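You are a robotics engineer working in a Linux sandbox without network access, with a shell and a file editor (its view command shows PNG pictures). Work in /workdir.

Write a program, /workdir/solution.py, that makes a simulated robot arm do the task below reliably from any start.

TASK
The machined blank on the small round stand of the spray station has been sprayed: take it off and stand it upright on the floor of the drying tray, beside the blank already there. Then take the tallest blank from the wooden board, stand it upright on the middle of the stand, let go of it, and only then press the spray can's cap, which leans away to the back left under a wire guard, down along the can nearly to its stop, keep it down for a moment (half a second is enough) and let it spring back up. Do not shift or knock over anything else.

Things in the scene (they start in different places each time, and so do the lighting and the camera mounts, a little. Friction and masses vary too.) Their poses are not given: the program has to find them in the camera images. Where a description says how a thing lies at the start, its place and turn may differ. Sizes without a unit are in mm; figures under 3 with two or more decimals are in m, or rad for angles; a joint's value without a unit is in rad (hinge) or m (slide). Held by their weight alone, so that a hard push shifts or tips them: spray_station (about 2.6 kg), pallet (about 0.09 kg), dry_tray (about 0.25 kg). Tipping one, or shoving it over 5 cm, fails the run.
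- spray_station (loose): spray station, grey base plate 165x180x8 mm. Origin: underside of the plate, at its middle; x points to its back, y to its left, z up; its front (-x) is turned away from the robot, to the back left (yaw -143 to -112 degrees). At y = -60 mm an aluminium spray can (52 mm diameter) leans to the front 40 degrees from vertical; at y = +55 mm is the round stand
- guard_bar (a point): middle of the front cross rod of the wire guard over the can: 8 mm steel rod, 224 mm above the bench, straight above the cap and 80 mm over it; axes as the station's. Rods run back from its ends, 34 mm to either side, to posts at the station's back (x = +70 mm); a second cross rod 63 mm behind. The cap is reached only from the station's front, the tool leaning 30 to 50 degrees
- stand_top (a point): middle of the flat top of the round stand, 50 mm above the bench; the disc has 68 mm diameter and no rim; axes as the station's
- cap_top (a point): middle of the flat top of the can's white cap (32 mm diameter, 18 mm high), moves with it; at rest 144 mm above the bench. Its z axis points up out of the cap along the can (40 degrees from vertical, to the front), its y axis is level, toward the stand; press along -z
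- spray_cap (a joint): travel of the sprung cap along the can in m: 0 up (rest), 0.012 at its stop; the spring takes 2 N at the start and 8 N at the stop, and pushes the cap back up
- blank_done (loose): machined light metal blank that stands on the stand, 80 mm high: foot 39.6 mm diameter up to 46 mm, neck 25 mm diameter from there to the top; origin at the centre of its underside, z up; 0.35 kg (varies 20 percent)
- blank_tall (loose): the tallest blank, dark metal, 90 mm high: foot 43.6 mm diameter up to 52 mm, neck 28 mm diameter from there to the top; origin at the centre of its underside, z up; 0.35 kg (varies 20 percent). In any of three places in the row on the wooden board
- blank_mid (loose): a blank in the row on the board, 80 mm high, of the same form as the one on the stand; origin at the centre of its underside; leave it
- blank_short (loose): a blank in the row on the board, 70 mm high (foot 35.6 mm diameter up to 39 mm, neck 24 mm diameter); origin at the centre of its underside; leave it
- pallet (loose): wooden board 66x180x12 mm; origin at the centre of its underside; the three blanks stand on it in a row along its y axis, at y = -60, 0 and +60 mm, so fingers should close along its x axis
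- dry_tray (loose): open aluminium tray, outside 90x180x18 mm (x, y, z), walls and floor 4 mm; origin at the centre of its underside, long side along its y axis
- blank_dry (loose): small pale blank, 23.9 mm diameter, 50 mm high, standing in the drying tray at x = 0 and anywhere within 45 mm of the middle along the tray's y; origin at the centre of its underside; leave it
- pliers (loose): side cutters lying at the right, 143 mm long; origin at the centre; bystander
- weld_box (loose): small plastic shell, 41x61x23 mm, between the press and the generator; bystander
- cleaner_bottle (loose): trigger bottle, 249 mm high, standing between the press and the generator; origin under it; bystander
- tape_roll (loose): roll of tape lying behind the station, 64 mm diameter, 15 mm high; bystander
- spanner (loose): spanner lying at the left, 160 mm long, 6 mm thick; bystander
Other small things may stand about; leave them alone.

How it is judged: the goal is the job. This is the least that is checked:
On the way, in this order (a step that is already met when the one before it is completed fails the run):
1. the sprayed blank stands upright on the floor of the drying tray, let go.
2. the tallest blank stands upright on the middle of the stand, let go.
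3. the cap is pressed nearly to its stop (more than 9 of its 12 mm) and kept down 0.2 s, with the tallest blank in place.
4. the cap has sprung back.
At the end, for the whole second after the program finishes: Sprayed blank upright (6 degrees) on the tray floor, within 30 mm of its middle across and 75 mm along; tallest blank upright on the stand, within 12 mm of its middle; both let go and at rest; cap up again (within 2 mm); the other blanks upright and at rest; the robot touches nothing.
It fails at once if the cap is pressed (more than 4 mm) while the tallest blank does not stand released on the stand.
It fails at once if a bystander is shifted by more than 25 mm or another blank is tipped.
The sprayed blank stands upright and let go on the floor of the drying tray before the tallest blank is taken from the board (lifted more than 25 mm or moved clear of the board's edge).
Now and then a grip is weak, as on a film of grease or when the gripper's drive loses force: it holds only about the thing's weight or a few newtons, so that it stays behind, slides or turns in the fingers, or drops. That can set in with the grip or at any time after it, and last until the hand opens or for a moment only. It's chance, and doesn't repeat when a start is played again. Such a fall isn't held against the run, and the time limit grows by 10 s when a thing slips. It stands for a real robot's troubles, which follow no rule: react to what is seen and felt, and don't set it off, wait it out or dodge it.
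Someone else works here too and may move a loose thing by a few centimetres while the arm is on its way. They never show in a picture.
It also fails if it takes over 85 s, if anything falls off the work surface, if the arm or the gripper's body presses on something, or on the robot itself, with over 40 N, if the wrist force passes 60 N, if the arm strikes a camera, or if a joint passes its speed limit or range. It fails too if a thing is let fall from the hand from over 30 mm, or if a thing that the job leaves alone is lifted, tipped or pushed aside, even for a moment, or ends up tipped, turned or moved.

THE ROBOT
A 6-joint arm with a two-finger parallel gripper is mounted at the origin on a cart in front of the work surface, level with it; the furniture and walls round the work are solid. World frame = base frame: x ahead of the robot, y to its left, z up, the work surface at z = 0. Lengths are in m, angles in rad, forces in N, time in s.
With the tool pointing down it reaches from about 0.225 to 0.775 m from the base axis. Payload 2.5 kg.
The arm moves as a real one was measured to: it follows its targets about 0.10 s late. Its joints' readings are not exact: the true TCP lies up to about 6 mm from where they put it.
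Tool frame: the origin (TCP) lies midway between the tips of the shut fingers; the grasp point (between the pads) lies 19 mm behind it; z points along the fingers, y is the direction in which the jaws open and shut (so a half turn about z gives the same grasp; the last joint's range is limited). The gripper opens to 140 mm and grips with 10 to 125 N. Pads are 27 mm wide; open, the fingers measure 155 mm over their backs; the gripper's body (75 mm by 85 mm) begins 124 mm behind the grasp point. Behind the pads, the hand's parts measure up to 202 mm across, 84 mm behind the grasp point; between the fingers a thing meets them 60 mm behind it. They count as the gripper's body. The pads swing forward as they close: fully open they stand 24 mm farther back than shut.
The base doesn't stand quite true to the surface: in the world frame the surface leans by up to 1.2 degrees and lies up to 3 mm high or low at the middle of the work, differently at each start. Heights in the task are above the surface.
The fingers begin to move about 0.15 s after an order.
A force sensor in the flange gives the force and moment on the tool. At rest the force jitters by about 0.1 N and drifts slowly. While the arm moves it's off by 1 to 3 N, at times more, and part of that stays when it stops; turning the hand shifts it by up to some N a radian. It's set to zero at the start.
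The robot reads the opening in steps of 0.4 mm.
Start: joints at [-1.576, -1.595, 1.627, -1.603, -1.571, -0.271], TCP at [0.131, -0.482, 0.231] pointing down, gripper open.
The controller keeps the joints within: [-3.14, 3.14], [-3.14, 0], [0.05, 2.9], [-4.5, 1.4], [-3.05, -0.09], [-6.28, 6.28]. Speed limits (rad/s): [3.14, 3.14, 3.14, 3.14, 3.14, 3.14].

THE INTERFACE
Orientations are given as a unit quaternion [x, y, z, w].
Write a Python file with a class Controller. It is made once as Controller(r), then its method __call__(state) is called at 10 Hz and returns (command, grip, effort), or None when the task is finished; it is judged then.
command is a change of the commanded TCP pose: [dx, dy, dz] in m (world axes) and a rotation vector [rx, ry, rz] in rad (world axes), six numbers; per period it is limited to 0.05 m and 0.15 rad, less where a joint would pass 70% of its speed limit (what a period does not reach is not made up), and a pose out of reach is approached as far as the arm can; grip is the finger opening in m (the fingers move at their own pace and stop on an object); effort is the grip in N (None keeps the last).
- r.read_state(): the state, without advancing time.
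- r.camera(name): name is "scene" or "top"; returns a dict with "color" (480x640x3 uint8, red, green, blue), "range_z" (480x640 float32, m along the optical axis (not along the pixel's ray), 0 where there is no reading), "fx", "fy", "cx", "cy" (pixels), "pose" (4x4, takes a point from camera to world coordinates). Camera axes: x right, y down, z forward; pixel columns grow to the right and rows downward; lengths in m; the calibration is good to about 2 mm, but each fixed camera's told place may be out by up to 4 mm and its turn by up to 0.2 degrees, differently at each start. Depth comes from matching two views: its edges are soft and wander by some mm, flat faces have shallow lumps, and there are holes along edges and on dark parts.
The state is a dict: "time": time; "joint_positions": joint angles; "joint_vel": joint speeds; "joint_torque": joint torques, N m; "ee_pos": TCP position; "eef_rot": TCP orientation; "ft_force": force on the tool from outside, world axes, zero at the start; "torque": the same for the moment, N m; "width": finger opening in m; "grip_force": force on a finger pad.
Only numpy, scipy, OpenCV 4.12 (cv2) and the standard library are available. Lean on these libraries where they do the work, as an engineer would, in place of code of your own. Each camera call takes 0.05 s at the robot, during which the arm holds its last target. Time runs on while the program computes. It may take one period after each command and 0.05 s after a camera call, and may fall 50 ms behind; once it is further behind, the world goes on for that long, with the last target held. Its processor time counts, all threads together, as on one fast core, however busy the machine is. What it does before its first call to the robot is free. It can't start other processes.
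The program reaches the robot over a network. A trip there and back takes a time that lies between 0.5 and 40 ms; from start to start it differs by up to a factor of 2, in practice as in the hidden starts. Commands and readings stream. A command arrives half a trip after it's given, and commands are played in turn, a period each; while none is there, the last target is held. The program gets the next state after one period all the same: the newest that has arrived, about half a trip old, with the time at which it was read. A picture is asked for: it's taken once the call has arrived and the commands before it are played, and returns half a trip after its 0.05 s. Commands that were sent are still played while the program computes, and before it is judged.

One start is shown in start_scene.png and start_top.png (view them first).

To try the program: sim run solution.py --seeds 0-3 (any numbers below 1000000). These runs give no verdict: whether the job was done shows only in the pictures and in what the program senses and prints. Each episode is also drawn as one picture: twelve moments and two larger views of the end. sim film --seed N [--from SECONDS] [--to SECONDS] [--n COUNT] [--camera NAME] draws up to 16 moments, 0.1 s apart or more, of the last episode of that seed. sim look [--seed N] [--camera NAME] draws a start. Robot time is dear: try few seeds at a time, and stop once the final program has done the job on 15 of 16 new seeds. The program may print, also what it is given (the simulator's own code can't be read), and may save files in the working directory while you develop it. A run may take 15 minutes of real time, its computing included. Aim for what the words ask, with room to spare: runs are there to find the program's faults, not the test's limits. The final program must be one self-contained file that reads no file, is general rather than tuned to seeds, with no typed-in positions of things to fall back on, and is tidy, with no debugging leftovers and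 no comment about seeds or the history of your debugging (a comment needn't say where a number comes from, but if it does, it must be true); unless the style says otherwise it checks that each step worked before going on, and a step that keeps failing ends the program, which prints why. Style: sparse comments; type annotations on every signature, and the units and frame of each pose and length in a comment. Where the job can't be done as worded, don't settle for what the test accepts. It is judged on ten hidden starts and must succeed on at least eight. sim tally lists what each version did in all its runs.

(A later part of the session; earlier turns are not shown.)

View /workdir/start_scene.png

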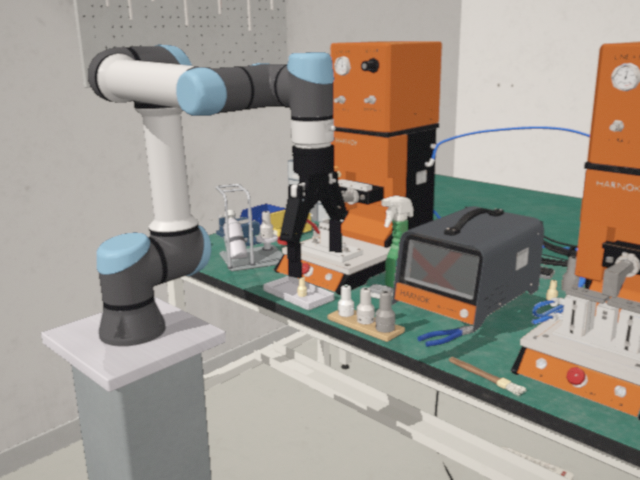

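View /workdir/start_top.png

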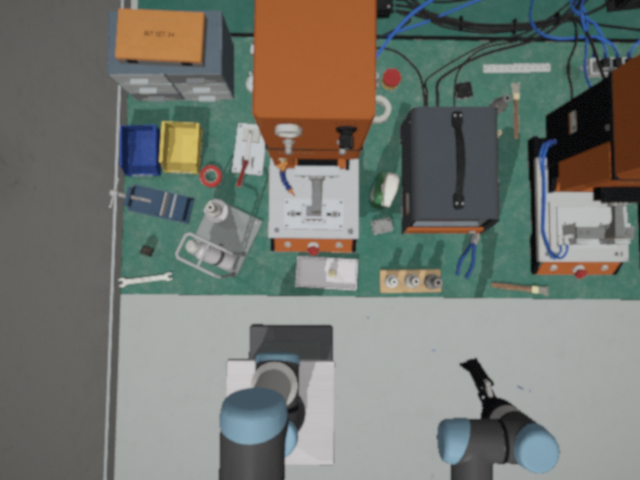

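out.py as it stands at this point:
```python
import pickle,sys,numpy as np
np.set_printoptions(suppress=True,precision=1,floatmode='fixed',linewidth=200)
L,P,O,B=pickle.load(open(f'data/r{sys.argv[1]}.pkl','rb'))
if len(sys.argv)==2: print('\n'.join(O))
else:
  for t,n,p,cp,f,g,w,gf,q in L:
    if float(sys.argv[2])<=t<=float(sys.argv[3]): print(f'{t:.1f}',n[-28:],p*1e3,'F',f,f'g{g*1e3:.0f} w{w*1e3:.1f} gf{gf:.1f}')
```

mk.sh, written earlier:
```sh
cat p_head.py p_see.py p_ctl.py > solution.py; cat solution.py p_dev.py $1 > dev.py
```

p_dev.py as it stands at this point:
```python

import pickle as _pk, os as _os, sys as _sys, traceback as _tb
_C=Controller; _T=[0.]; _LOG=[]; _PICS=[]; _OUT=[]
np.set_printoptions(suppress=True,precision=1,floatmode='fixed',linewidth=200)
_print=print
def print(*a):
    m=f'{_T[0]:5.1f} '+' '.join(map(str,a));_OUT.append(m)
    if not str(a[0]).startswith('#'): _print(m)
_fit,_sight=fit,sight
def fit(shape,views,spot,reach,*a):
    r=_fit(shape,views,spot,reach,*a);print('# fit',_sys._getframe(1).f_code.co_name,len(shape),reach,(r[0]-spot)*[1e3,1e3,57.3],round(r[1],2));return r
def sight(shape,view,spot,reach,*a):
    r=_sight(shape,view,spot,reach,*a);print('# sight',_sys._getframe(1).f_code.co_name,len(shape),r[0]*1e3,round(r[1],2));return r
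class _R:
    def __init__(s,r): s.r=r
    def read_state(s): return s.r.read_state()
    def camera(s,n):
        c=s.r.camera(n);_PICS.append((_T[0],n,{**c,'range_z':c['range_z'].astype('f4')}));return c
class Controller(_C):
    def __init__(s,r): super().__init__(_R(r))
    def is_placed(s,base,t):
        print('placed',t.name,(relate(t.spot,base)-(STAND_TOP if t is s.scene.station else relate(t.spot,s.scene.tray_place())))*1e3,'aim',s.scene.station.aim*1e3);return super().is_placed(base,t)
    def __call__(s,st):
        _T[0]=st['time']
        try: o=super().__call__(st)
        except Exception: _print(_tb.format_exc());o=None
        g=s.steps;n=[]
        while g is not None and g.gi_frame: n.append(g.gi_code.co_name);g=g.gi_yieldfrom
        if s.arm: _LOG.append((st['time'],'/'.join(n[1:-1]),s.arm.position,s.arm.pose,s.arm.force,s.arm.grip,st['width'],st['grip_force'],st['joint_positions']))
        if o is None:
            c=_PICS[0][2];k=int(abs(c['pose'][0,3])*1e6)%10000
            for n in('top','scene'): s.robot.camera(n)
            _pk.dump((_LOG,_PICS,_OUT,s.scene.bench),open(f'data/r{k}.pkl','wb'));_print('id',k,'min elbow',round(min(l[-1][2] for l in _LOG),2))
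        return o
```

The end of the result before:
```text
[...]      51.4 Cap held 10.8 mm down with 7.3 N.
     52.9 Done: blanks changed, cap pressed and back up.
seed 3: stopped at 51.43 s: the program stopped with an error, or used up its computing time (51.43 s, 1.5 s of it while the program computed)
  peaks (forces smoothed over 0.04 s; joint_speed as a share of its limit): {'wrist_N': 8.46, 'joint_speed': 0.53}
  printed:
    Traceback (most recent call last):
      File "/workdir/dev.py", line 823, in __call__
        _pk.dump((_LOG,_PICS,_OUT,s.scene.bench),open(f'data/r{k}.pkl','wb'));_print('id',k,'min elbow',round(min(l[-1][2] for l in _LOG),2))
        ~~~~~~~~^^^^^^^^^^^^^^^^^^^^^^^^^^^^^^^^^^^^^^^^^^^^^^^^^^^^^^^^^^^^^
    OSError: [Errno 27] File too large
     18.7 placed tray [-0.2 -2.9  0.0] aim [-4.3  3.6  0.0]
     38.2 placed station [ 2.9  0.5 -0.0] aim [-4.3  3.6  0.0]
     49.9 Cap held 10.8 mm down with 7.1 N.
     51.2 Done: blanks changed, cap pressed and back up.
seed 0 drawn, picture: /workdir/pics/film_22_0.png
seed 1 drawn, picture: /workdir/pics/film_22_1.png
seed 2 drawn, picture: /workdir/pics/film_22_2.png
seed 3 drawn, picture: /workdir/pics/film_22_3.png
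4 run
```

```bash
cd /workdir; ls -la data/r*; rm data/r*; python3 - <<'E'
s=open('p_dev.py').read()
s=s.replace("{**c,'range_z':c['range_z'].astype('f4')}","{**c,'color':c['color'][100:400,100:540].copy(),'range_z':(c['range_z'][100:400,100:540]*1e4).astype('u2')}")
s=s.replace("            for n in('top','scene'): s.robot.camera(n)\n","            for n in('top','scene'): s.robot.camera(n)\n")
open('p_dev.py','w').write(s)
E
sh mk.sh; sim run dev.py --seeds 4-11
```

```text
-rw-r--r-- 1 agent agent 67108864 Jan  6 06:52 data/r1573.pkl
-rw-r--r-- 1 agent agent 67108864 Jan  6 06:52 data/r180.pkl
-rw-r--r-- 1 agent agent 67108864 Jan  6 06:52 data/r5005.pkl
-rw-r--r-- 1 agent agent 67108864 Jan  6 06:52 data/r9135.pkl
seed 4: ran (52.07 s, 1.23 s of it while the program computed)
  peaks (forces smoothed over 0.04 s; joint_speed as a share of its limit): {'wrist_N': 19.04, 'joint_speed': 0.53}
  printed:
     18.7 placed tray [-1.6 -2.2  0.0] aim [-0.0  0.0  0.0]
     38.2 placed station [ 0.6  0.6 -0.0] aim [-0.0  0.0  0.0]
     49.2 Cap held 10.8 mm down with 7.6 N.
     50.6 Done: blanks changed, cap pressed and back up.
    id 9756 min elbow 0.92
seed 5: ran (51.78 s, 1.14 s of it while the program computed)
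  peaks (forces smoothed over 0.04 s; joint_speed as a share of its limit): {'wrist_N': 9.43, 'joint_speed': 0.52}
  printed:
     19.4 placed tray [-2.5 -2.6  0.0] aim [-3.8  3.2  0.0]
     37.8 placed station [0.3 1.4 0.0] aim [-3.8  3.2  0.0]
     48.9 Cap held 10.8 mm down with 7.2 N.
     50.3 Done: blanks changed, cap pressed and back up.
    id 7003 min elbow 1.08
seed 6: ran (52.56 s, 1.19 s of it while the program computed)
  peaks (forces smoothed over 0.04 s; joint_speed as a share of its limit): {'wrist_N': 13.63, 'joint_speed': 0.52}
  printed:
     19.2 placed tray [-0.9 -2.2  0.0] aim [-3.2  2.7  0.0]
     37.8 placed station [0.0 1.6 0.0] aim [-3.2  2.7  0.0]
     49.7 Cap held 10.8 mm down with 6.8 N.
     51.1 Done: blanks changed, cap pressed and back up.
    id 6277 min elbow 0.72
seed 7: ran (53.73 s, 1.25 s of it while the program computed)
  peaks (forces smoothed over 0.04 s; joint_speed as a share of its limit): {'wrist_N': 13.03, 'joint_speed': 0.26}
  printed:
     19.0 placed tray [-1.6  2.1  0.0] aim [-3.8  3.1  0.0]
     38.2 placed station [-0.3 -0.0  0.0] aim [-3.8  3.1  0.0]
     50.7 Cap held 10.9 mm down with 7.5 N.
     52.2 Done: blanks changed, cap pressed and back up.
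    id 9087 min elbow 1.07
seed 8: ran (53.42 s, 1.16 s of it while the program computed)
  peaks (forces smoothed over 0.04 s; joint_speed as a share of its limit): {'wrist_N': 11.9, 'joint_speed': 0.25}
  printed:
     19.5 placed tray [-1.5 -2.6  0.0] aim [-2.7  2.3  0.0]
     38.6 placed station [1.2 0.2 0.0] aim [-2.7  2.3  0.0]
     50.4 Cap held 10.7 mm down with 7.4 N.
     51.9 Done: blanks changed, cap pressed and back up.
    id 5620 min elbow 0.86
seed 9: ran (54.28 s, 1.1 s of it while the program computed)
  peaks (forces smoothed over 0.04 s; joint_speed as a share of its limit): {'wrist_N': 9.65, 'joint_speed': 0.53}
  printed:
     19.7 placed tray [6.9 0.3 0.0] aim [-5.4 -0.6  0.0]
     39.3 placed station [-0.2  1.1 -0.0] aim [-5.4 -0.6  0.0]
     51.3 Cap held 10.8 mm down with 6.9 N.
     52.8 Done: blanks changed, cap pressed and back up.
    id 2678 min elbow 0.71
seed 10: ran (53.61 s, 1.36 s of it while the program computed)
  peaks (forces smoothed over 0.04 s; joint_speed as a share of its limit): {'wrist_N': 10.42, 'joint_speed': 0.25}
  printed:
     19.4 placed tray [0.7 3.2 0.0] aim [-2.6 -0.3  0.0]
     38.6 placed station [ 0.7 -0.4  0.0] aim [-2.6 -0.3  0.0]
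     50.6 Cap held 10.8 mm down with 7.4 N.
     52.1 Done: blanks changed, cap pressed and back up.
    id 9136 min elbow 0.52
seed 11: ran (52.88 s, 1.2 s of it while the program computed)
  peaks (forces smoothed over 0.04 s; joint_speed as a share of its limit): {'wrist_N': 10.14, 'joint_speed': 0.27}
  printed:
     19.4 placed tray [-5.8 -3.4  0.0] aim [1.6 2.1 0.0]
     38.1 placed station [ 1.0  1.3 -0.0] aim [1.6 2.1 0.0]
     49.9 Cap held 10.8 mm down with 7.7 N.
     51.4 Done: blanks changed, cap pressed and back up.
    id 7163 min elbow 0.78
seed 4 drawn, picture: /workdir/pics/film_30_4.png
seed 5 drawn, picture: /workdir/pics/film_30_5.png
seed 6 drawn, picture: /workdir/pics/film_30_6.png
seed 7 drawn, picture: /workdir/pics/film_30_7.png
seed 8 drawn, picture: /workdir/pics/film_30_8.png
seed 9 drawn, picture: /workdir/pics/film_30_9.png
seed 10 drawn, picture: /workdir/pics/film_30_10.png
seed 11 drawn, picture: /workdir/pics/film_30_11.png
8 run
```

```bash
cd /workdir; python3 out.py 9756; for k in 7003 6277 9087 5620 2678 9136 7163; do echo; python3 out.py $k | grep -E 'has_moved .* 0.06|hang|pick|standing' | sed 's/# //; s/has_moved/hm/' | tr '\n' '|' ; done; python3 out.py 9756 4 20
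```

View /workdir/pics/film_30_9.png

```text
  0.0 # fit _detect 4 0.012 [-5.7 -7.7  2.5] 0.14
  0.0 # fit _detect 4 0.012 [-11.0   0.3   5.0] 0.15
  0.0 # fit _detect 4 0.012 [-1.7 -3.0  0.0] 0.42
  0.0 # sight _detect 4 [-0.5  0.5 10.5] 0.33
  0.0 # fit _detect 1 0.012 [-12.0 -14.0  -7.0] 0.24
  0.0 # fit _detect 1 0.012 [-3.7 -3.0  0.0] 0.6
  0.0 # sight _detect 1 [ 0.0  0.0 11.2] 0.46
  0.0 # fit _detect 11 0.06 [-53.0  64.0  -4.5] 0.08
  0.0 # fit _detect 11 0.06 [-7.7 -6.7  3.5] 0.4
  0.0 # sight _detect 11 [-1.1  0.8  9.8] 0.29
  0.0 # fit standing 4 0.006 [0.0 1.7 0.0] 0.3
  4.4 # fit has_moved 11 0.06 [ 0.3 -0.3 -0.5] 0.35
  4.4 # fit has_moved 11 0.0 [ 0.3 -0.3 -0.5] 0.35
  4.4 # sight pick 4 [-1.6  1.3 -1.4] 0.3
  4.4 # sight pick 2 [-1.6  1.3 -4.9] 0.28
  8.1 # sight hang 2 [-1.6  1.3  6.3] 0.24
  8.9 # sight hang 2 [-1.1  0.9 21.7] 0.27
 11.4 # fit has_moved 4 0.06 [ 1.3 -0.7 -0.5] 0.55
 11.4 # fit has_moved 4 0.0 [ 1.3 -0.7 -0.5] 0.55
 12.5 # fit has_moved 4 0.06 [ 1.0 -1.3 -0.5] 0.55
 12.5 # fit has_moved 4 0.0 [ 1.0 -1.3 -0.5] 0.55
 12.5 # sight hang 2 [-0.5  0.5  5.6] 0.23
 12.5 # sight place 4 [ 0.5 -0.5  1.4] 0.28
 18.7 # fit _detect 4 0.06 [ 0.0 -0.3  0.0] 0.42
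 18.7 # sight _detect 4 [-0.5  0.5 10.5] 0.31
 18.7 # fit standing 4 0.006 [0.0 2.3 0.0] 0.33
 18.7 placed tray [-1.6 -2.2  0.0] aim [-0.0  0.0  0.0]
 20.5 # fit _detect 1 0.06 [0.0 0.0 0.0] 0.6
 20.5 # sight _detect 1 [ 0.0  0.0 11.2] 0.46
 20.5 # fit standing 4 0.006 [-1.0 -3.7  0.0] 0.42
 23.0 # fit has_moved 1 0.06 [0.3 1.0 0.5] 0.8
 23.0 # fit has_moved 1 0.0 [0.3 1.0 0.5] 0.8
 23.0 # sight pick 4 [-0.4  0.5  0.0] 0.29
 23.0 # sight pick 2 [0.0 0.0 6.3] 0.22
 27.1 # sight hang 2 [-2.2  2.7  6.3] 0.31
 27.8 # sight hang 2 [-2.2  2.7  5.6] 0.29
 31.5 # fit has_moved 11 0.06 [0.3 0.3 0.0] 0.35
 31.5 # fit has_moved 11 0.0 [0.3 0.3 0.0] 0.35
 32.4 # fit has_moved 11 0.06 [ 0.0 -0.7 -0.5] 0.36
 32.4 # fit has_moved 11 0.0 [ 0.0 -0.7 -0.5] 0.36
 32.4 # sight hang 2 [-3.8  3.1  8.4] 0.32
 32.4 # sight place 11 [0.0 0.0 1.4] 0.26
 38.2 # fit _detect 11 0.06 [0.0 0.0 0.0] 0.4
 38.2 # sight _detect 11 [-1.1  0.8 11.2] 0.29
 38.2 # fit standing 4 0.006 [ 1.0 -2.0  0.0] 0.35
 38.2 placed station [ 0.6  0.6 -0.0] aim [-0.0  0.0  0.0]
 40.9 # fit has_moved 11 0.06 [-0.3 -0.7  0.0] 0.5
 40.9 # fit has_moved 11 0.0 [-0.3 -0.7  0.0] 0.5
 42.4 # fit has_moved 11 0.06 [ 0.0 -0.7 -0.5] 0.6
 42.4 # fit has_moved 11 0.0 [ 0.0 -0.7 -0.5] 0.6
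 49.2 Cap held 10.8 mm down with 7.6 N.
 50.6 Done: blanks changed, cap pressed and back up.

  0.0 fit standing 4 0.006 [3.0 2.7 0.0] 0.28|  4.4 fit hm 11 0.06 [-1.0 -0.3  0.5] 0.34|  4.4 sight pick 4 [-2.1  1.8  0.7] 0.39|  4.4 sight pick 2 [ 1.6 -1.3 -4.2] 0.22|  8.2 sight hang 2 [ 2.1 -1.8  7.7] 0.31|  9.0 sight hang 2 [ 1.6 -1.3  7.7] 0.35| 12.6 fit hm 4 0.06 [1.0 0.0 0.0] 0.55| 13.6 fit hm 4 0.06 [ 1.7  0.3 -1.0] 0.48| 13.6 sight hang 2 [ 1.8 -2.1  5.6] 0.32| 19.4 fit standing 4 0.006 [ 2.3 -3.3  0.0] 0.28| 21.0 fit standing 4 0.006 [ 3.0 -1.3  0.0] 0.44| 23.6 fit hm 1 0.06 [ 0.7  0.3 -0.5] 0.71| 23.6 sight pick 4 [ 0.5 -0.5 -1.4] 0.31| 23.6 sight pick 2 [-10.4   9.3  11.9] 0.21| 27.1 sight hang 2 [-4.7  4.2 11.9] 0.28| 27.9 sight hang 2 [-4.2  3.7 10.5] 0.25| 30.7 fit hm 11 0.06 [-0.3  1.0  0.5] 0.33| 31.6 fit hm 11 0.06 [0.3 1.7 0.5] 0.34| 31.6 sight hang 2 [-7.5  6.3  7.0] 0.38| 37.8 fit standing 4 0.006 [3.0 1.7 0.0] 0.36| 40.4 fit hm 11 0.06 [-0.7 -0.3  0.5] 0.52| 41.9 fit hm 11 0.06 [0.0 0.0 0.0] 0.68| 50.3 Done: blanks changed, cap pressed and back up.|
  0.0 fit standing 4 0.006 [3.0 2.0 0.0] 0.23|  4.3 fit hm 11 0.06 [-0.3 -0.3  0.0] 0.36|  4.3 sight pick 4 [0.0 0.0 0.7] 0.37|  4.3 sight pick 2 [ 3.2 -2.7  6.3] 0.23|  8.1 sight hang 2 [ 3.2 -2.7  8.4] 0.32|  8.9 sight hang 2 [ 3.7 -3.2  7.0] 0.35| 12.2 fit hm 4 0.06 [ 1.7  0.7 -1.0] 0.48| 13.2 fit hm 4 0.06 [ 3.3  1.3 -0.5] 0.43| 13.2 sight hang 2 [ 2.8 -3.2  6.3] 0.26| 19.2 fit standing 4 0.006 [-1.7 -5.0  0.0] 0.24| 21.1 fit standing 4 0.006 [-4.0 -1.7  0.0] 0.42| 23.5 fit hm 1 0.06 [ 0.0  0.7 -0.5] 0.75| 23.5 sight pick 4 [0.0 0.0 0.0] 0.38| 23.5 sight pick 2 [ 4.5 -4.4  4.2] 0.31| 27.3 sight hang 2 [ 3.0 -2.9  7.7] 0.36| 28.1 sight hang 2 [ 3.5 -3.4  4.2] 0.32| 31.1 fit hm 11 0.06 [0.0 0.0 0.0] 0.36| 32.0 fit hm 11 0.06 [-0.3 -0.3  0.0] 0.37| 32.0 sight hang 2 [ 1.6 -1.4  4.9] 0.44| 37.8 fit standing 4 0.006 [4.3 3.0 0.0] 0.31| 40.5 fit hm 11 0.06 [-0.3  0.0  0.0] 0.51| 42.0 fit hm 11 0.06 [ 0.0 -0.3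  0.0] 0.59| 51.1 Done: blanks changed, cap pressed and back up.|
  0.0 fit standing 4 0.006 [ 3.0 -2.3  0.0] 0.28|  4.5 fit hm 11 0.06 [-0.3 -0.3  0.0] 0.33|  4.5 sight pick 4 [ 0.5 -0.4  2.1] 0.3|  4.5 sight pick 2 [ 4.3 -3.6 14.0] 0.2|  8.4 sight hang 2 [ 2.7 -2.2  9.8] 0.2|  9.2 sight hang 2 [ 2.7 -2.2  5.6] 0.21| 11.8 fit hm 4 0.06 [ 1.3  1.3 -0.5] 0.53| 12.9 fit hm 4 0.06 [ 1.0  2.0 -1.0] 0.49| 12.9 sight hang 2 [ 4.1 -3.8  4.2] 0.2| 19.0 fit standing 4 0.006 [ 1.0 -3.7  0.0] 0.35| 20.6 fit standing 4 0.006 [-2.0 -5.3  0.0] 0.43| 23.0 fit hm 1 0.06 [-0.3  0.3  0.5] 0.84| 23.0 sight pick 4 [ 0.4 -0.5  0.0] 0.29| 23.0 sight pick 2 [ 2.7 -3.2 11.9] 0.25| 26.8 sight hang 2 [ 3.2 -3.7  8.4] 0.35| 27.6 sight hang 2 [ 3.2 -3.7  7.7] 0.35| 31.2 fit hm 11 0.06 [0.3 0.7 0.0] 0.35| 32.1 fit hm 11 0.06 [0.0 0.0 0.0] 0.35| 32.1 sight hang 2 [ 4.9 -4.0 10.5] 0.29| 38.2 fit standing 4 0.006 [ 3.7 -0.3  0.0] 0.34| 40.9 fit hm 11 0.06 [-0.3  0.0  0.0] 0.49| 42.4 fit hm 11 0.06 [0.0 0.0 0.0] 0.64| 52.2 Done: blanks changed, cap pressed and back up.|
  0.0 fit standing 4 0.006 [ 5.3 -1.7  0.0] 0.31|  4.5 fit hm 11 0.06 [0.0 1.0 0.5] 0.32|  4.5 sight pick 4 [-1.1  0.9  0.7] 0.38|  4.5 sight pick 2 [ 1.6 -1.4  6.3] 0.2|  8.3 sight hang 2 [ 1.6 -1.4  7.7] 0.28|  9.1 sight hang 2 [ 1.6 -1.4  7.0] 0.3| 12.6 fit hm 4 0.06 [2.0 1.3 0.0] 0.5| 13.7 fit hm 4 0.06 [1.7 1.0 0.0] 0.44| 13.7 sight hang 2 [ 0.9 -1.1  6.3] 0.33| 19.5 fit standing 4 0.006 [-2.7 -1.0  0.0] 0.3| 21.3 fit standing 4 0.006 [ 1.0 -4.7  0.0] 0.44| 23.8 fit hm 1 0.06 [1.0 0.0 0.0] 0.55| 23.8 sight pick 4 [-1.0  1.0  0.0] 0.25| 23.8 sight pick 2 [ 3.0 -2.9  2.1] 0.25| 28.1 sight hang 2 [ 1.5 -1.5  7.0] 0.26| 28.9 sight hang 2 [ 1.5 -1.5  7.0] 0.23| 31.8 fit hm 11 0.06 [0.0 1.0 0.5] 0.32| 32.7 fit hm 11 0.06 [0.0 1.0 0.5] 0.33| 32.7 sight hang 2 [ 1.6 -1.4  8.4] 0.35| 38.6 fit standing 4 0.006 [ 1.0 -0.3  0.0] 0.37| 41.2 fit hm 11 0.06 [-0.3 -0.7  0.0] 0.49| 42.7 fit hm 11 0.06 [ 0.0 -0.3  0.0] 0.61| 51.9 Done: blanks changed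, cap pressed and back up.|
  0.0 fit standing 4 0.006 [ 2.3 -2.0  0.0] 0.29|  4.5 fit hm 11 0.06 [0.3 0.7 0.0] 0.31|  4.5 sight pick 4 [ 0.5 -0.5 -0.7] 0.41|  4.5 sight pick 2 [ 3.7 -3.3  7.0] 0.28|  8.6 sight hang 2 [ 2.6 -2.3  9.1] 0.36|  9.4 sight hang 2 [ 3.1 -2.8  9.8] 0.41| 12.8 fit hm 4 0.06 [1.7 1.7 0.5] 0.66| 13.9 fit hm 4 0.06 [1.7 1.7 0.5] 0.56| 13.9 sight hang 2 [-0.9  1.1  9.1] 0.23| 19.7 fit standing 4 0.006 [ 0.0 -1.0  0.0] 0.26| 21.5 fit standing 4 0.006 [ 2.0 -2.3  0.0] 0.45| 23.9 fit hm 1 0.06 [ 0.7  1.0 -0.5] 0.71| 23.9 sight pick 4 [ 1.0 -1.0 -0.7] 0.33| 23.9 sight pick 2 [ 5.9 -5.9  9.1] 0.27| 27.8 sight hang 2 [ 6.5 -6.4  7.0] 0.34| 28.6 sight hang 2 [ 6.5 -6.4  7.7] 0.35| 32.0 fit hm 11 0.06 [0.3 0.7 0.0] 0.31| 33.0 fit hm 11 0.06 [0.0 0.3 0.0] 0.32| 33.0 sight hang 2 [ 7.3 -6.5  8.4] 0.42| 39.3 fit standing 4 0.006 [-0.3 -1.3  0.0] 0.3| 41.9 fit hm 11 0.06 [-0.3  0.0  0.0] 0.48| 43.4 fit hm 11 0.06 [0.0 0.0 0.0] 0.59| 52.8 Done: blanks changed, cap pressed and back up.|
  0.0 fit standing 4 0.006 [ 3.3 -1.3  0.0] 0.27|  4.5 fit hm 11 0.06 [-0.3  0.0 -0.5] 0.33|  4.5 sight pick 4 [0.0 0.0 2.1] 0.3|  4.5 sight pick 2 [ 1.0 -0.9  9.1] 0.23|  8.9 sight hang 2 [ 2.6 -2.3 12.6] 0.23|  9.7 sight hang 2 [ 1.0 -0.9  8.4] 0.28| 12.5 fit hm 4 0.06 [1.3 0.3 0.0] 0.47| 13.6 fit hm 4 0.06 [2.7 1.0 1.5] 0.42| 13.6 sight hang 2 [ 1.5 -1.5  6.3] 0.34| 19.4 fit standing 4 0.006 [-2.0  0.3  0.0] 0.22| 21.2 fit standing 4 0.006 [-0.7 -0.3  0.0] 0.43| 23.5 fit hm 1 0.06 [ 1.0  1.7 -1.0] 0.59| 23.5 sight pick 4 [-0.4  0.5  0.7] 0.31| 23.5 sight pick 2 [ 0.9 -1.1  5.6] 0.29| 27.3 sight hang 2 [ 0.4 -0.5  8.4] 0.35| 28.1 sight hang 2 [ 0.9 -1.1  7.7] 0.36| 31.6 fit hm 11 0.06 [-0.3 -0.3 -0.5] 0.33| 32.5 fit hm 11 0.06 [-0.3  0.0 -0.5] 0.34| 32.5 sight hang 2 [ 2.6 -2.3 10.5] 0.38| 38.6 fit standing 4 0.006 [ 0.0 -0.7  0.0] 0.33| 41.3 fit hm 11 0.06 [ 0.3  0.0 -0.5] 0.44| 42.9 fit hm 11 0.06 [ 0.0 -0.3 -0.5] 0.47| 52.1 Done: blanks changed, cap pressed and back up.|
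  0.0 fit standing 4 0.006 [3.7 0.7 0.0] 0.22|  4.5 fit hm 11 0.06 [-3.0  2.0 -1.0] 0.28|  4.5 sight pick 4 [-3.7  3.2  2.1] 0.34|  4.5 sight pick 2 [-3.2  2.7  7.7] 0.21|  8.7 sight hang 2 [-3.7  3.2  6.3] 0.2|  9.5 sight hang 2 [-5.3  4.5  7.7] 0.29| 12.6 fit hm 4 0.06 [1.7 1.0 0.0] 0.54| 13.6 fit hm 4 0.06 [2.3 1.3 0.0] 0.51| 13.6 sight hang 2 [ 0.5 -0.5  6.3] 0.25| 19.4 fit standing 4 0.006 [-1.0  3.7  0.0] 0.21| 21.1 fit standing 4 0.006 [-0.7  0.3  0.0] 0.41| 23.9 fit hm 1 0.06 [ 0.0 -1.7 -0.5] 0.74| 23.9 sight pick 4 [ 1.1 -0.9 -0.7] 0.26| 23.9 sight pick 2 [ 0.5 -0.5  7.0] 0.27| 28.1 sight hang 2 [-2.1  1.8  7.7] 0.23| 28.9 sight hang 2 [-2.1  1.8  9.1] 0.24| 31.3 fit hm 11 0.06 [-2.3  2.3 -1.0] 0.32| 32.2 fit hm 11 0.06 [-2.7  2.3 -1.0] 0.31| 32.2 sight hang 2 [-7.5  6.3  8.4] 0.38| 38.1 fit standing 4 0.006 [-0.3 -1.3  0.0] 0.29| 40.7 fit hm 11 0.06 [-0.3 -0.3  0.5] 0.43| 42.2 fit hm 11 0.06 [-0.3  0.0  0.5] 0.45| 51.4 Done: blanks changed, cap pressed and back up.|4.0 transfer/pick/rise/move [562.2 205.7 184.2] F [ 2.6 -1.7  0.7] g60 w60.1 gf0.0
4.1 transfer/pick/rise/move [562.2 205.7 174.5] F [ 2.7 -2.1 -0.0] g60 w60.1 gf0.0
4.2 transfer/pick/rise/move [562.0 205.7 163.6] F [ 3.1 -1.9 -0.8] g60 w60.1 gf0.0
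4.3 transfer/pick/rise/move [561.8 205.6 156.7] F [ 2.9 -1.3 -0.9] g60 w60.1 gf0.0
4.4 transfer/pick/move [561.9 205.6 155.1] F [ 2.7 -1.5  0.4] g60 w60.1 gf0.0
4.8 transfer/pick/move [562.0 205.7 154.9] F [ 2.7 -1.5  0.9] g60 w60.1 gf0.0
4.9 transfer/pick/move [562.1 205.7 153.5] F [ 3.0 -1.0  1.0] g60 w60.1 gf0.0
5.0 transfer/pick/move [562.0 205.7 150.1] F [ 2.8 -1.3  0.6] g60 w60.1 gf0.0
5.1 transfer/pick/move [562.1 205.7 144.6] F [ 2.6 -1.7  0.1] g60 w60.1 gf0.0
5.2 transfer/pick/move [562.0 205.7 138.1] F [ 3.2 -1.6  0.2] g60 w60.1 gf0.0
5.3 transfer/pick/move [562.0 205.7 131.4] F [ 2.7 -1.5  0.7] g60 w60.1 gf0.0
5.4 transfer/pick/move [562.0 205.7 124.7] F [ 2.4 -1.1  0.3] g60 w60.1 gf0.0
5.5 transfer/pick/move [562.0 205.7 117.9] F [ 2.9 -1.3 -0.1] g60 w60.1 gf0.0
5.6 transfer/pick/move [562.0 205.7 111.4] F [ 2.7 -1.2  0.1] g60 w60.1 gf0.0
5.7 transfer/pick/move [561.9 205.7 106.4] F [ 2.8 -1.7  0.7] g60 w60.1 gf0.0
5.8 transfer/pick/move [561.9 205.7 103.7] F [ 2.4 -1.8  0.3] g60 w60.1 gf0.0
5.9 ansfer/pick/close/mean_force [561.9 205.7 103.0] F [ 2.6 -1.6  0.4] g51 w60.1 gf0.0
6.0 ansfer/pick/close/mean_force [562.0 205.7 103.0] F [ 2.7 -1.4  0.7] g51 w60.1 gf0.0
6.1 transfer/pick/close/wait [562.0 205.7 103.0] F [ 2.5 -1.4  0.4] g49 w57.8 gf0.0
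6.2 transfer/pick/close/wait [562.0 205.7 103.0] F [ 2.7 -1.5  0.6] g47 w51.0 gf0.0
6.3 transfer/pick/close/wait [562.0 205.7 103.0] F [ 2.6 -1.6  0.5] g45 w49.5 gf0.0
6.4 transfer/pick/close/wait [562.0 205.7 103.0] F [ 2.6 -1.8  0.5] g43 w47.6 gf0.0
6.5 transfer/pick/close/wait [562.0 205.7 103.0] F [ 2.6 -1.5  0.5] g41 w45.7 gf0.0
6.6 transfer/pick/close/wait [562.0 205.7 103.0] F [ 2.5 -1.4  0.6] g39 w43.5 gf0.0
6.7 transfer/pick/close/wait [562.0 205.7 103.0] F [ 2.4 -1.7  0.3] g37 w41.6 gf0.0
6.8 transfer/pick/close/wait [562.0 205.7 103.0] F [ 2.6 -1.6  0.3] g35 w39.7 gf0.0
6.9 transfer/pick/close/wait [562.0 205.7 103.0] F [ 2.5 -1.7  0.5] g33 w37.8 gf0.0
7.0 transfer/pick/close/wait [562.0 205.7 103.0] F [ 2.5 -1.6  0.7] g31 w35.5 gf0.0
7.1 transfer/pick/close/wait [562.0 205.7 103.0] F [ 2.5 -1.6  0.5] g29 w33.6 gf0.0
7.2 transfer/pick/close/wait [562.0 205.7 103.0] F [ 2.6 -1.6  0.6] g27 w31.8 gf0.0
7.3 transfer/pick/close/wait [562.0 205.7 103.0] F [ 2.4 -1.6  0.7] g25 w29.5 gf0.0
7.4 transfer/pick/close/wait [562.0 205.7 103.0] F [ 2.7 -1.6  0.5] g23 w27.6 gf0.0
7.5 transfer/pick/close/wait [562.0 205.6 103.0] F [ 1.7 -2.3  1.0] g23 w25.7 gf0.3
7.6 transfer/pick/close/wait [562.0 205.6 103.0] F [ 1.9 -2.3  3.2] g19 w23.8 gf6.7
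7.7 transfer/pick/close/wait [562.0 205.6 103.1] F [ 1.9 -2.0  1.5] g0 w23.4 gf10.6
7.8 transfer/pick/close/wait [562.1 205.6 103.1] F [ 1.0 -2.7 10.9] g0 w21.5 gf35.5
7.9 transfer/pick/close/wait [562.2 205.6 103.3] F [ 2.2 -1.9  3.2] g0 w21.5 gf39.4
8.0 transfer/pick/close/wait [562.2 205.7 103.3] F [ 2.2 -2.0  3.2] g0 w21.5 gf39.4
8.1 transfer/pick/rise/move [562.2 205.7 103.3] F [ 2.3 -1.9  3.2] g0 w21.5 gf39.4
8.3 transfer/pick/rise/move [562.1 205.7 103.3] F [ 3.2 -1.3 -0.2] g0 w21.5 gf39.0
8.4 transfer/pick/rise/move [561.7 205.6 104.1] F [ 2.5 -1.3 -3.3] g0 w21.5 gf39.0
8.5 transfer/pick/rise/move [561.7 205.6 106.8] F [ 1.9 -1.4 -3.5] g0 w21.5 gf39.0
8.6 transfer/pick/rise/move [561.8 205.7 110.9] F [ 2.4 -1.9 -3.4] g0 w21.5 gf39.0
8.7 transfer/pick/rise/move [561.9 205.6 114.4] F [ 2.8 -1.5 -3.0] g0 w21.5 gf39.0
8.8 transfer/pick/rise/move [561.9 205.7 116.3] F [ 2.8 -1.5 -2.7] g0 w21.5 gf39.0
8.9 nsfer/place/travel/rise/move [561.9 205.6 116.7] F [ 2.6 -1.7 -3.1] g0 w21.5 gf39.0
9.1 nsfer/place/travel/rise/move [561.7 205.6 117.1] F [ 2.7 -1.7 -3.8] g0 w21.5 gf39.0
9.2 nsfer/place/travel/rise/move [561.6 205.6 121.8] F [ 1.9 -1.0 -4.0] g0 w21.5 gf39.0
9.3 nsfer/place/travel/rise/move [561.6 205.6 132.4] F [ 3.3 -1.9 -5.1] g0 w21.5 gf39.0
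9.4 nsfer/place/travel/rise/move [561.8 205.6 148.7] F [ 2.6 -1.3 -3.1] g0 w21.5 gf39.0
9.5 nsfer/place/travel/rise/move [562.0 205.7 166.3] F [ 3.1 -1.1 -1.7] g0 w21.5 gf39.0
9.6 nsfer/place/travel/rise/move [562.1 205.7 179.6] F [ 2.9 -1.7 -1.2] g0 w21.5 gf39.0
9.7 nsfer/place/travel/rise/move [562.1 205.7 186.9] F [ 2.6 -1.6 -1.6] g0 w21.5 gf39.0
9.8 transfer/place/travel/move [562.0 205.7 188.7] F [ 2.6 -1.8 -3.2] g0 w21.5 gf39.0
9.9 transfer/place/travel/move [561.8 205.1 188.7] F [ 2.4 -0.5 -2.8] g0 w21.5 gf39.0
10.0 transfer/place/travel/move [560.9 199.3 188.6] F [ 2.9 -0.6 -2.4] g0 w21.5 gf39.0
10.1 transfer/place/travel/move [558.9 186.3 188.7] F [ 2.6  0.8 -3.2] g0 w21.5 gf39.0
10.2 transfer/place/travel/move [553.0 165.7 188.7] F [ 3.0  0.1 -2.4] g0 w21.5 gf39.0
10.3 transfer/place/travel/move [542.7 142.2 188.8] F [ 3.4 -1.0 -3.2] g0 w21.5 gf39.0
10.4 transfer/place/travel/move [528.5 117.7 188.8] F [ 2.5  0.0 -3.7] g0 w21.5 gf39.0
10.5 transfer/place/travel/move [513.2  93.0 188.9] F [ 1.0 -0.6 -3.9] g0 w21.5 gf39.0
10.6 transfer/place/travel/move [497.8  68.3 189.0] F [ 1.6 -0.9 -4.2] g0 w21.5 gf39.0
10.7 transfer/place/travel/move [482.3  43.5 189.0] F [ 0.0 -0.7 -2.2] g0 w21.5 gf39.0
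10.8 transfer/place/travel/move [466.9  18.8 189.0] F [ 0.6 -0.4 -4.0] g0 w21.5 gf39.0
10.9 transfer/place/travel/move [451.5  -5.9 188.9] F [-0.7  0.5 -2.7] g0 w21.5 gf39.0
11.0 transfer/place/travel/move [436.1 -30.6 188.9] F [ 1.1  2.0 -2.8] g0 w21.5 gf39.0
11.1 transfer/place/travel/move [421.0 -54.6 188.9] F [-0.8  0.6 -1.7] g0 w21.5 gf39.0
11.2 transfer/place/travel/move [409.7 -72.6 188.9] F [-1.3 -1.3 -3.2] g0 w21.5 gf39.0
11.3 transfer/place/travel/move [403.4 -82.6 188.9] F [-1.3 -0.3 -2.5] g0 w21.5 gf39.0
11.4 transfer/place/rise/move [401.8 -85.0 188.9] F [-0.8  2.0 -2.5] g0 w21.5 gf39.0
11.7 transfer/place/rise/move [401.6 -85.2 188.4] F [ 0.2  2.1 -1.7] g0 w21.5 gf39.0
11.8 transfer/place/rise/move [401.7 -85.3 183.6] F [-0.0  1.2 -1.2] g0 w21.5 gf39.0
11.9 transfer/place/rise/move [401.8 -85.3 172.9] F [-0.8  1.3 -0.6] g0 w21.5 gf39.0
12.0 transfer/place/rise/move [401.8 -85.3 156.7] F [-0.5  0.8 -1.4] g0 w21.5 gf39.0
12.1 transfer/place/rise/move [401.7 -85.3 138.8] F [-0.2  1.3 -2.6] g0 w21.5 gf39.0
12.2 transfer/place/rise/move [401.6 -85.2 121.2] F [-0.7  1.5 -3.6] g0 w21.5 gf39.0
12.3 transfer/place/rise/move [401.4 -85.0 108.0] F [-1.0  1.8 -2.9] g0 w21.5 gf39.0
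12.4 transfer/place/rise/move [401.3 -85.0 100.7] F [-0.6  1.2 -3.8] g0 w21.5 gf39.0
12.5 transfer/place/move [401.4 -85.1  98.9] F [-0.2  1.4 -2.8] g0 w21.5 gf39.0
12.9 transfer/place/move [401.5 -85.2  98.8] F [-0.3  1.4 -2.4] g0 w21.5 gf39.0
13.0 transfer/place/move [401.8 -85.4  98.7] F [-0.4  1.5 -1.9] g0 w21.5 gf39.0
13.1 transfer/place/move [402.2 -85.7  97.5] F [-0.5  1.6 -2.0] g0 w21.5 gf39.0
13.2 transfer/place/move [402.5 -86.0  94.8] F [-0.2  1.5 -2.1] g0 w21.5 gf39.0
13.3 transfer/place/move [402.6 -86.1  90.7] F [-0.4  1.7 -1.6] g0 w21.5 gf39.0
13.4 transfer/place/move [402.6 -86.1  86.2] F [-0.7  1.9 -2.3] g0 w21.5 gf39.0
13.5 transfer/place/move [402.6 -86.1  81.8] F [-0.1  1.2 -2.2] g0 w21.5 gf39.0
13.6 transfer/place/move [402.6 -86.1  77.2] F [-0.1  1.6 -2.6] g0 w21.5 gf39.0
13.7 transfer/place/move [402.5 -86.0  72.8] F [-0.6  1.9 -2.2] g0 w21.5 gf39.0
13.8 transfer/place/move [402.5 -86.1  69.6] F [-0.8  1.2 -3.0] g0 w21.5 gf39.0
13.9 transfer/place/move [402.5 -86.0  67.7] F [-0.2  1.3 -3.0] g0 w21.5 gf39.0
14.0 er/place/set_down/mean_force [402.5 -86.0  67.2] F [-0.1  1.5 -2.3] g0 w21.5 gf39.0
14.1 er/place/set_down/mean_force [402.5 -86.1  67.2] F [-0.0  1.3 -2.3] g0 w21.5 gf39.0
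14.2 ransfer/place/set_down/creep [402.5 -86.1  67.2] F [-0.1  1.5 -2.2] g0 w21.5 gf39.0
14.3 ransfer/place/set_down/creep [402.6 -86.1  67.2] F [-0.1  1.7 -2.1] g0 w21.5 gf39.0
14.4 ransfer/place/set_down/creep [402.6 -86.1  66.6] F [-0.2  1.3 -2.0] g0 w21.5 gf39.0
14.5 ransfer/place/set_down/creep [402.5 -86.1  65.8] F [-0.3  1.2 -2.0] g0 w21.5 gf39.0
14.6 ransfer/place/set_down/creep [402.5 -86.1  65.0] F [-0.2  1.3 -2.1] g0 w21.5 gf39.0
14.7 ransfer/place/set_down/creep [402.5 -86.1  64.2] F [-0.1  1.7 -2.3] g0 w21.5 gf39.0
14.8 ransfer/place/set_down/creep [402.5 -86.1  63.4] F [-0.1  1.1 -2.4] g0 w21.5 gf39.0
14.9 ransfer/place/set_down/creep [402.6 -86.1  62.6] F [-0.1  1.3 -2.2] g0 w21.5 gf39.0
15.0 ransfer/place/set_down/creep [402.5 -86.1  61.8] F [-0.3  1.2 -2.3] g0 w21.5 gf39.0
15.1 ransfer/place/set_down/creep [402.5 -86.1  61.0] F [-0.3  0.9 -2.4] g0 w21.5 gf39.0
15.2 ransfer/place/set_down/creep [402.5 -86.1  60.2] F [-0.2  1.0 -2.5] g0 w21.5 gf39.0
15.3 ransfer/place/set_down/creep [402.5 -86.1  59.4] F [-0.3  1.2 -2.5] g0 w21.5 gf39.0
15.4 ransfer/place/set_down/creep [402.5 -86.1  58.6] F [-0.0  1.1 -2.1] g0 w21.5 gf39.0
15.5 ransfer/place/set_down/creep [402.5 -86.1  57.8] F [-0.6  1.6 -2.0] g0 w21.5 gf39.0
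15.6 transfer/place/set_down [403.0 -86.3  57.5] F [-3.3  2.7 14.0] g0 w21.5 gf40.5
15.7 transfer/place/set_down/wait [403.3 -86.5  57.5] F [-3.5  3.3 17.3] g0 w21.5 gf40.8
15.8 fer/place/set_down/open/wait [402.8 -86.2  57.7] F [-0.8  1.4 -2.4] g60 w21.5 gf39.0
15.9 fer/place/set_down/open/wait [402.6 -86.1  57.8] F [-0.4  1.2 -2.1] g60 w21.5 gf39.0
16.0 fer/place/set_down/open/wait [402.5 -86.1  57.8] F [-0.7  1.5 -2.0] g60 w23.8 gf6.4
16.1 fer/place/set_down/open/wait [402.7 -86.2  58.0] F [-0.5  1.3  0.7] g60 w48.0 gf0.0
16.2 rch/look_at/travel/rise/move [402.7 -86.2  58.0] F [-0.5  1.3  0.6] g60 w60.1 gf0.0
16.3 rch/look_at/travel/rise/move [402.6 -86.1  58.4] F [-0.6  1.0 -0.9] g60 w60.1 gf0.0
16.4 rch/look_at/travel/rise/move [402.5 -86.0  63.4] F [-0.1  1.2 -1.8] g60 w60.1 gf0.0
16.5 rch/look_at/travel/rise/move [402.6 -86.1  74.5] F [-1.2  1.2 -1.1] g60 w60.1 gf0.0
16.6 rch/look_at/travel/rise/move [402.8 -86.2  91.3] F [ 0.1  0.0 -1.0] g60 w60.1 gf0.0
16.7 rch/look_at/travel/rise/move [402.9 -86.3 109.9] F [ 0.2  0.7 -0.3] g60 w60.1 gf0.0
16.8 rch/look_at/travel/rise/move [402.9 -86.3 128.7] F [ 0.5  1.5 -0.3] g60 w60.1 gf0.0
16.9 rch/look_at/travel/rise/move [402.9 -86.3 147.4] F [-0.5  2.1 -0.4] g60 w60.1 gf0.0
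17.0 rch/look_at/travel/rise/move [403.0 -86.3 165.7] F [-0.5  1.4  1.0] g60 w60.1 gf0.0
17.1 rch/look_at/travel/rise/move [403.0 -86.3 179.4] F [0.2 1.6 1.1] g60 w60.1 gf0.0
17.2 rch/look_at/travel/rise/move [403.0 -86.3 187.1] F [-0.6  1.5  0.9] g60 w60.1 gf0.0
17.3 r/search/look_at/travel/move [402.8 -86.2 188.9] F [-0.4  1.0 -0.5] g60 w60.1 gf0.0
17.4 r/search/look_at/travel/move [402.8 -87.0 189.0] F [-0.3  2.9 -0.1] g60 w60.1 gf0.0
17.5 r/search/look_at/travel/move [402.9 -94.9 189.0] F [ 0.1  2.7 -0.4] g60 w60.1 gf0.0
17.6 r/search/look_at/travel/move [ 403.2 -112.4  189.1] F [-0.7  4.1  0.7] g60 w60.1 gf0.0
17.7 r/search/look_at/travel/move [ 403.5 -139.1  189.2] F [ 0.6  2.1 -0.4] g60 w60.1 gf0.0
17.8 r/search/look_at/travel/move [ 403.7 -168.5  189.1] F [1.0 1.5 0.5] g60 w60.1 gf0.0
17.9 r/search/look_at/travel/move [ 403.9 -198.2  189.1] F [-0.2  1.7  0.0] g60 w60.1 gf0.0
18.0 r/search/look_at/travel/move [ 404.1 -227.9  189.1] F [-0.1  2.2 -0.1] g60 w60.1 gf0.0
18.1 r/search/look_at/travel/move [ 404.3 -257.6  189.2] F [0.0 2.0 0.3] g60 w60.1 gf0.0
18.2 r/search/look_at/travel/move [ 404.4 -287.4  189.2] F [ 0.6  1.6 -0.0] g60 w60.1 gf0.0
18.3 r/search/look_at/travel/move [ 404.6 -317.1  189.2] F [-0.7  1.3 -1.2] g60 w60.1 gf0.0
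18.4 r/search/look_at/travel/move [ 404.8 -346.1  189.2] F [-0.5 -0.2 -1.0] g60 w60.1 gf0.0
18.5 r/search/look_at/travel/move [ 404.7 -367.9  188.9] F [-1.0  0.4  0.2] g60 w60.1 gf0.0
18.6 r/search/look_at/travel/move [ 404.6 -380.0  188.8] F [-1.0  0.1 -0.2] g60 w60.1 gf0.0
18.7 r/search/look_at/travel/move [ 404.7 -383.0  188.8] F [-0.6  1.8  0.1] g60 w60.1 gf0.0
19.2 r/search/look_at/travel/move [ 404.8 -382.5  189.0] F [-0.3  0.3 -0.0] g60 w60.1 gf0.0
19.3 r/search/look_at/travel/move [ 404.7 -375.6  188.9] F [-0.4 -1.1 -0.4] g60 w60.1 gf0.0
19.4 r/search/look_at/travel/move [ 404.8 -360.1  188.9] F [-0.8 -1.0  0.5] g60 w60.1 gf0.0
19.5 r/search/look_at/travel/move [ 404.9 -336.5  189.0] F [-0.7  0.6 -0.5] g60 w60.1 gf0.0
19.6 r/search/look_at/travel/move [ 405.0 -310.6  189.1] F [-1.1  0.6 -0.1] g60 w60.1 gf0.0
19.7 r/search/look_at/travel/move [ 405.0 -284.5  189.1] F [-0.1  0.8  0.9] g60 w60.1 gf0.0
19.8 r/search/look_at/travel/move [ 405.0 -258.3  189.1] F [-1.3  1.1 -0.2] g60 w60.1 gf0.0
19.9 r/search/look_at/travel/move [ 405.0 -232.2  189.1] F [-0.1  0.3  0.2] g60 w60.1 gf0.0
20.0 r/search/look_at/travel/move [ 405.1 -206.1  189.1] F [-0.5  0.3  0.1] g60 w60.1 gf0.0
```

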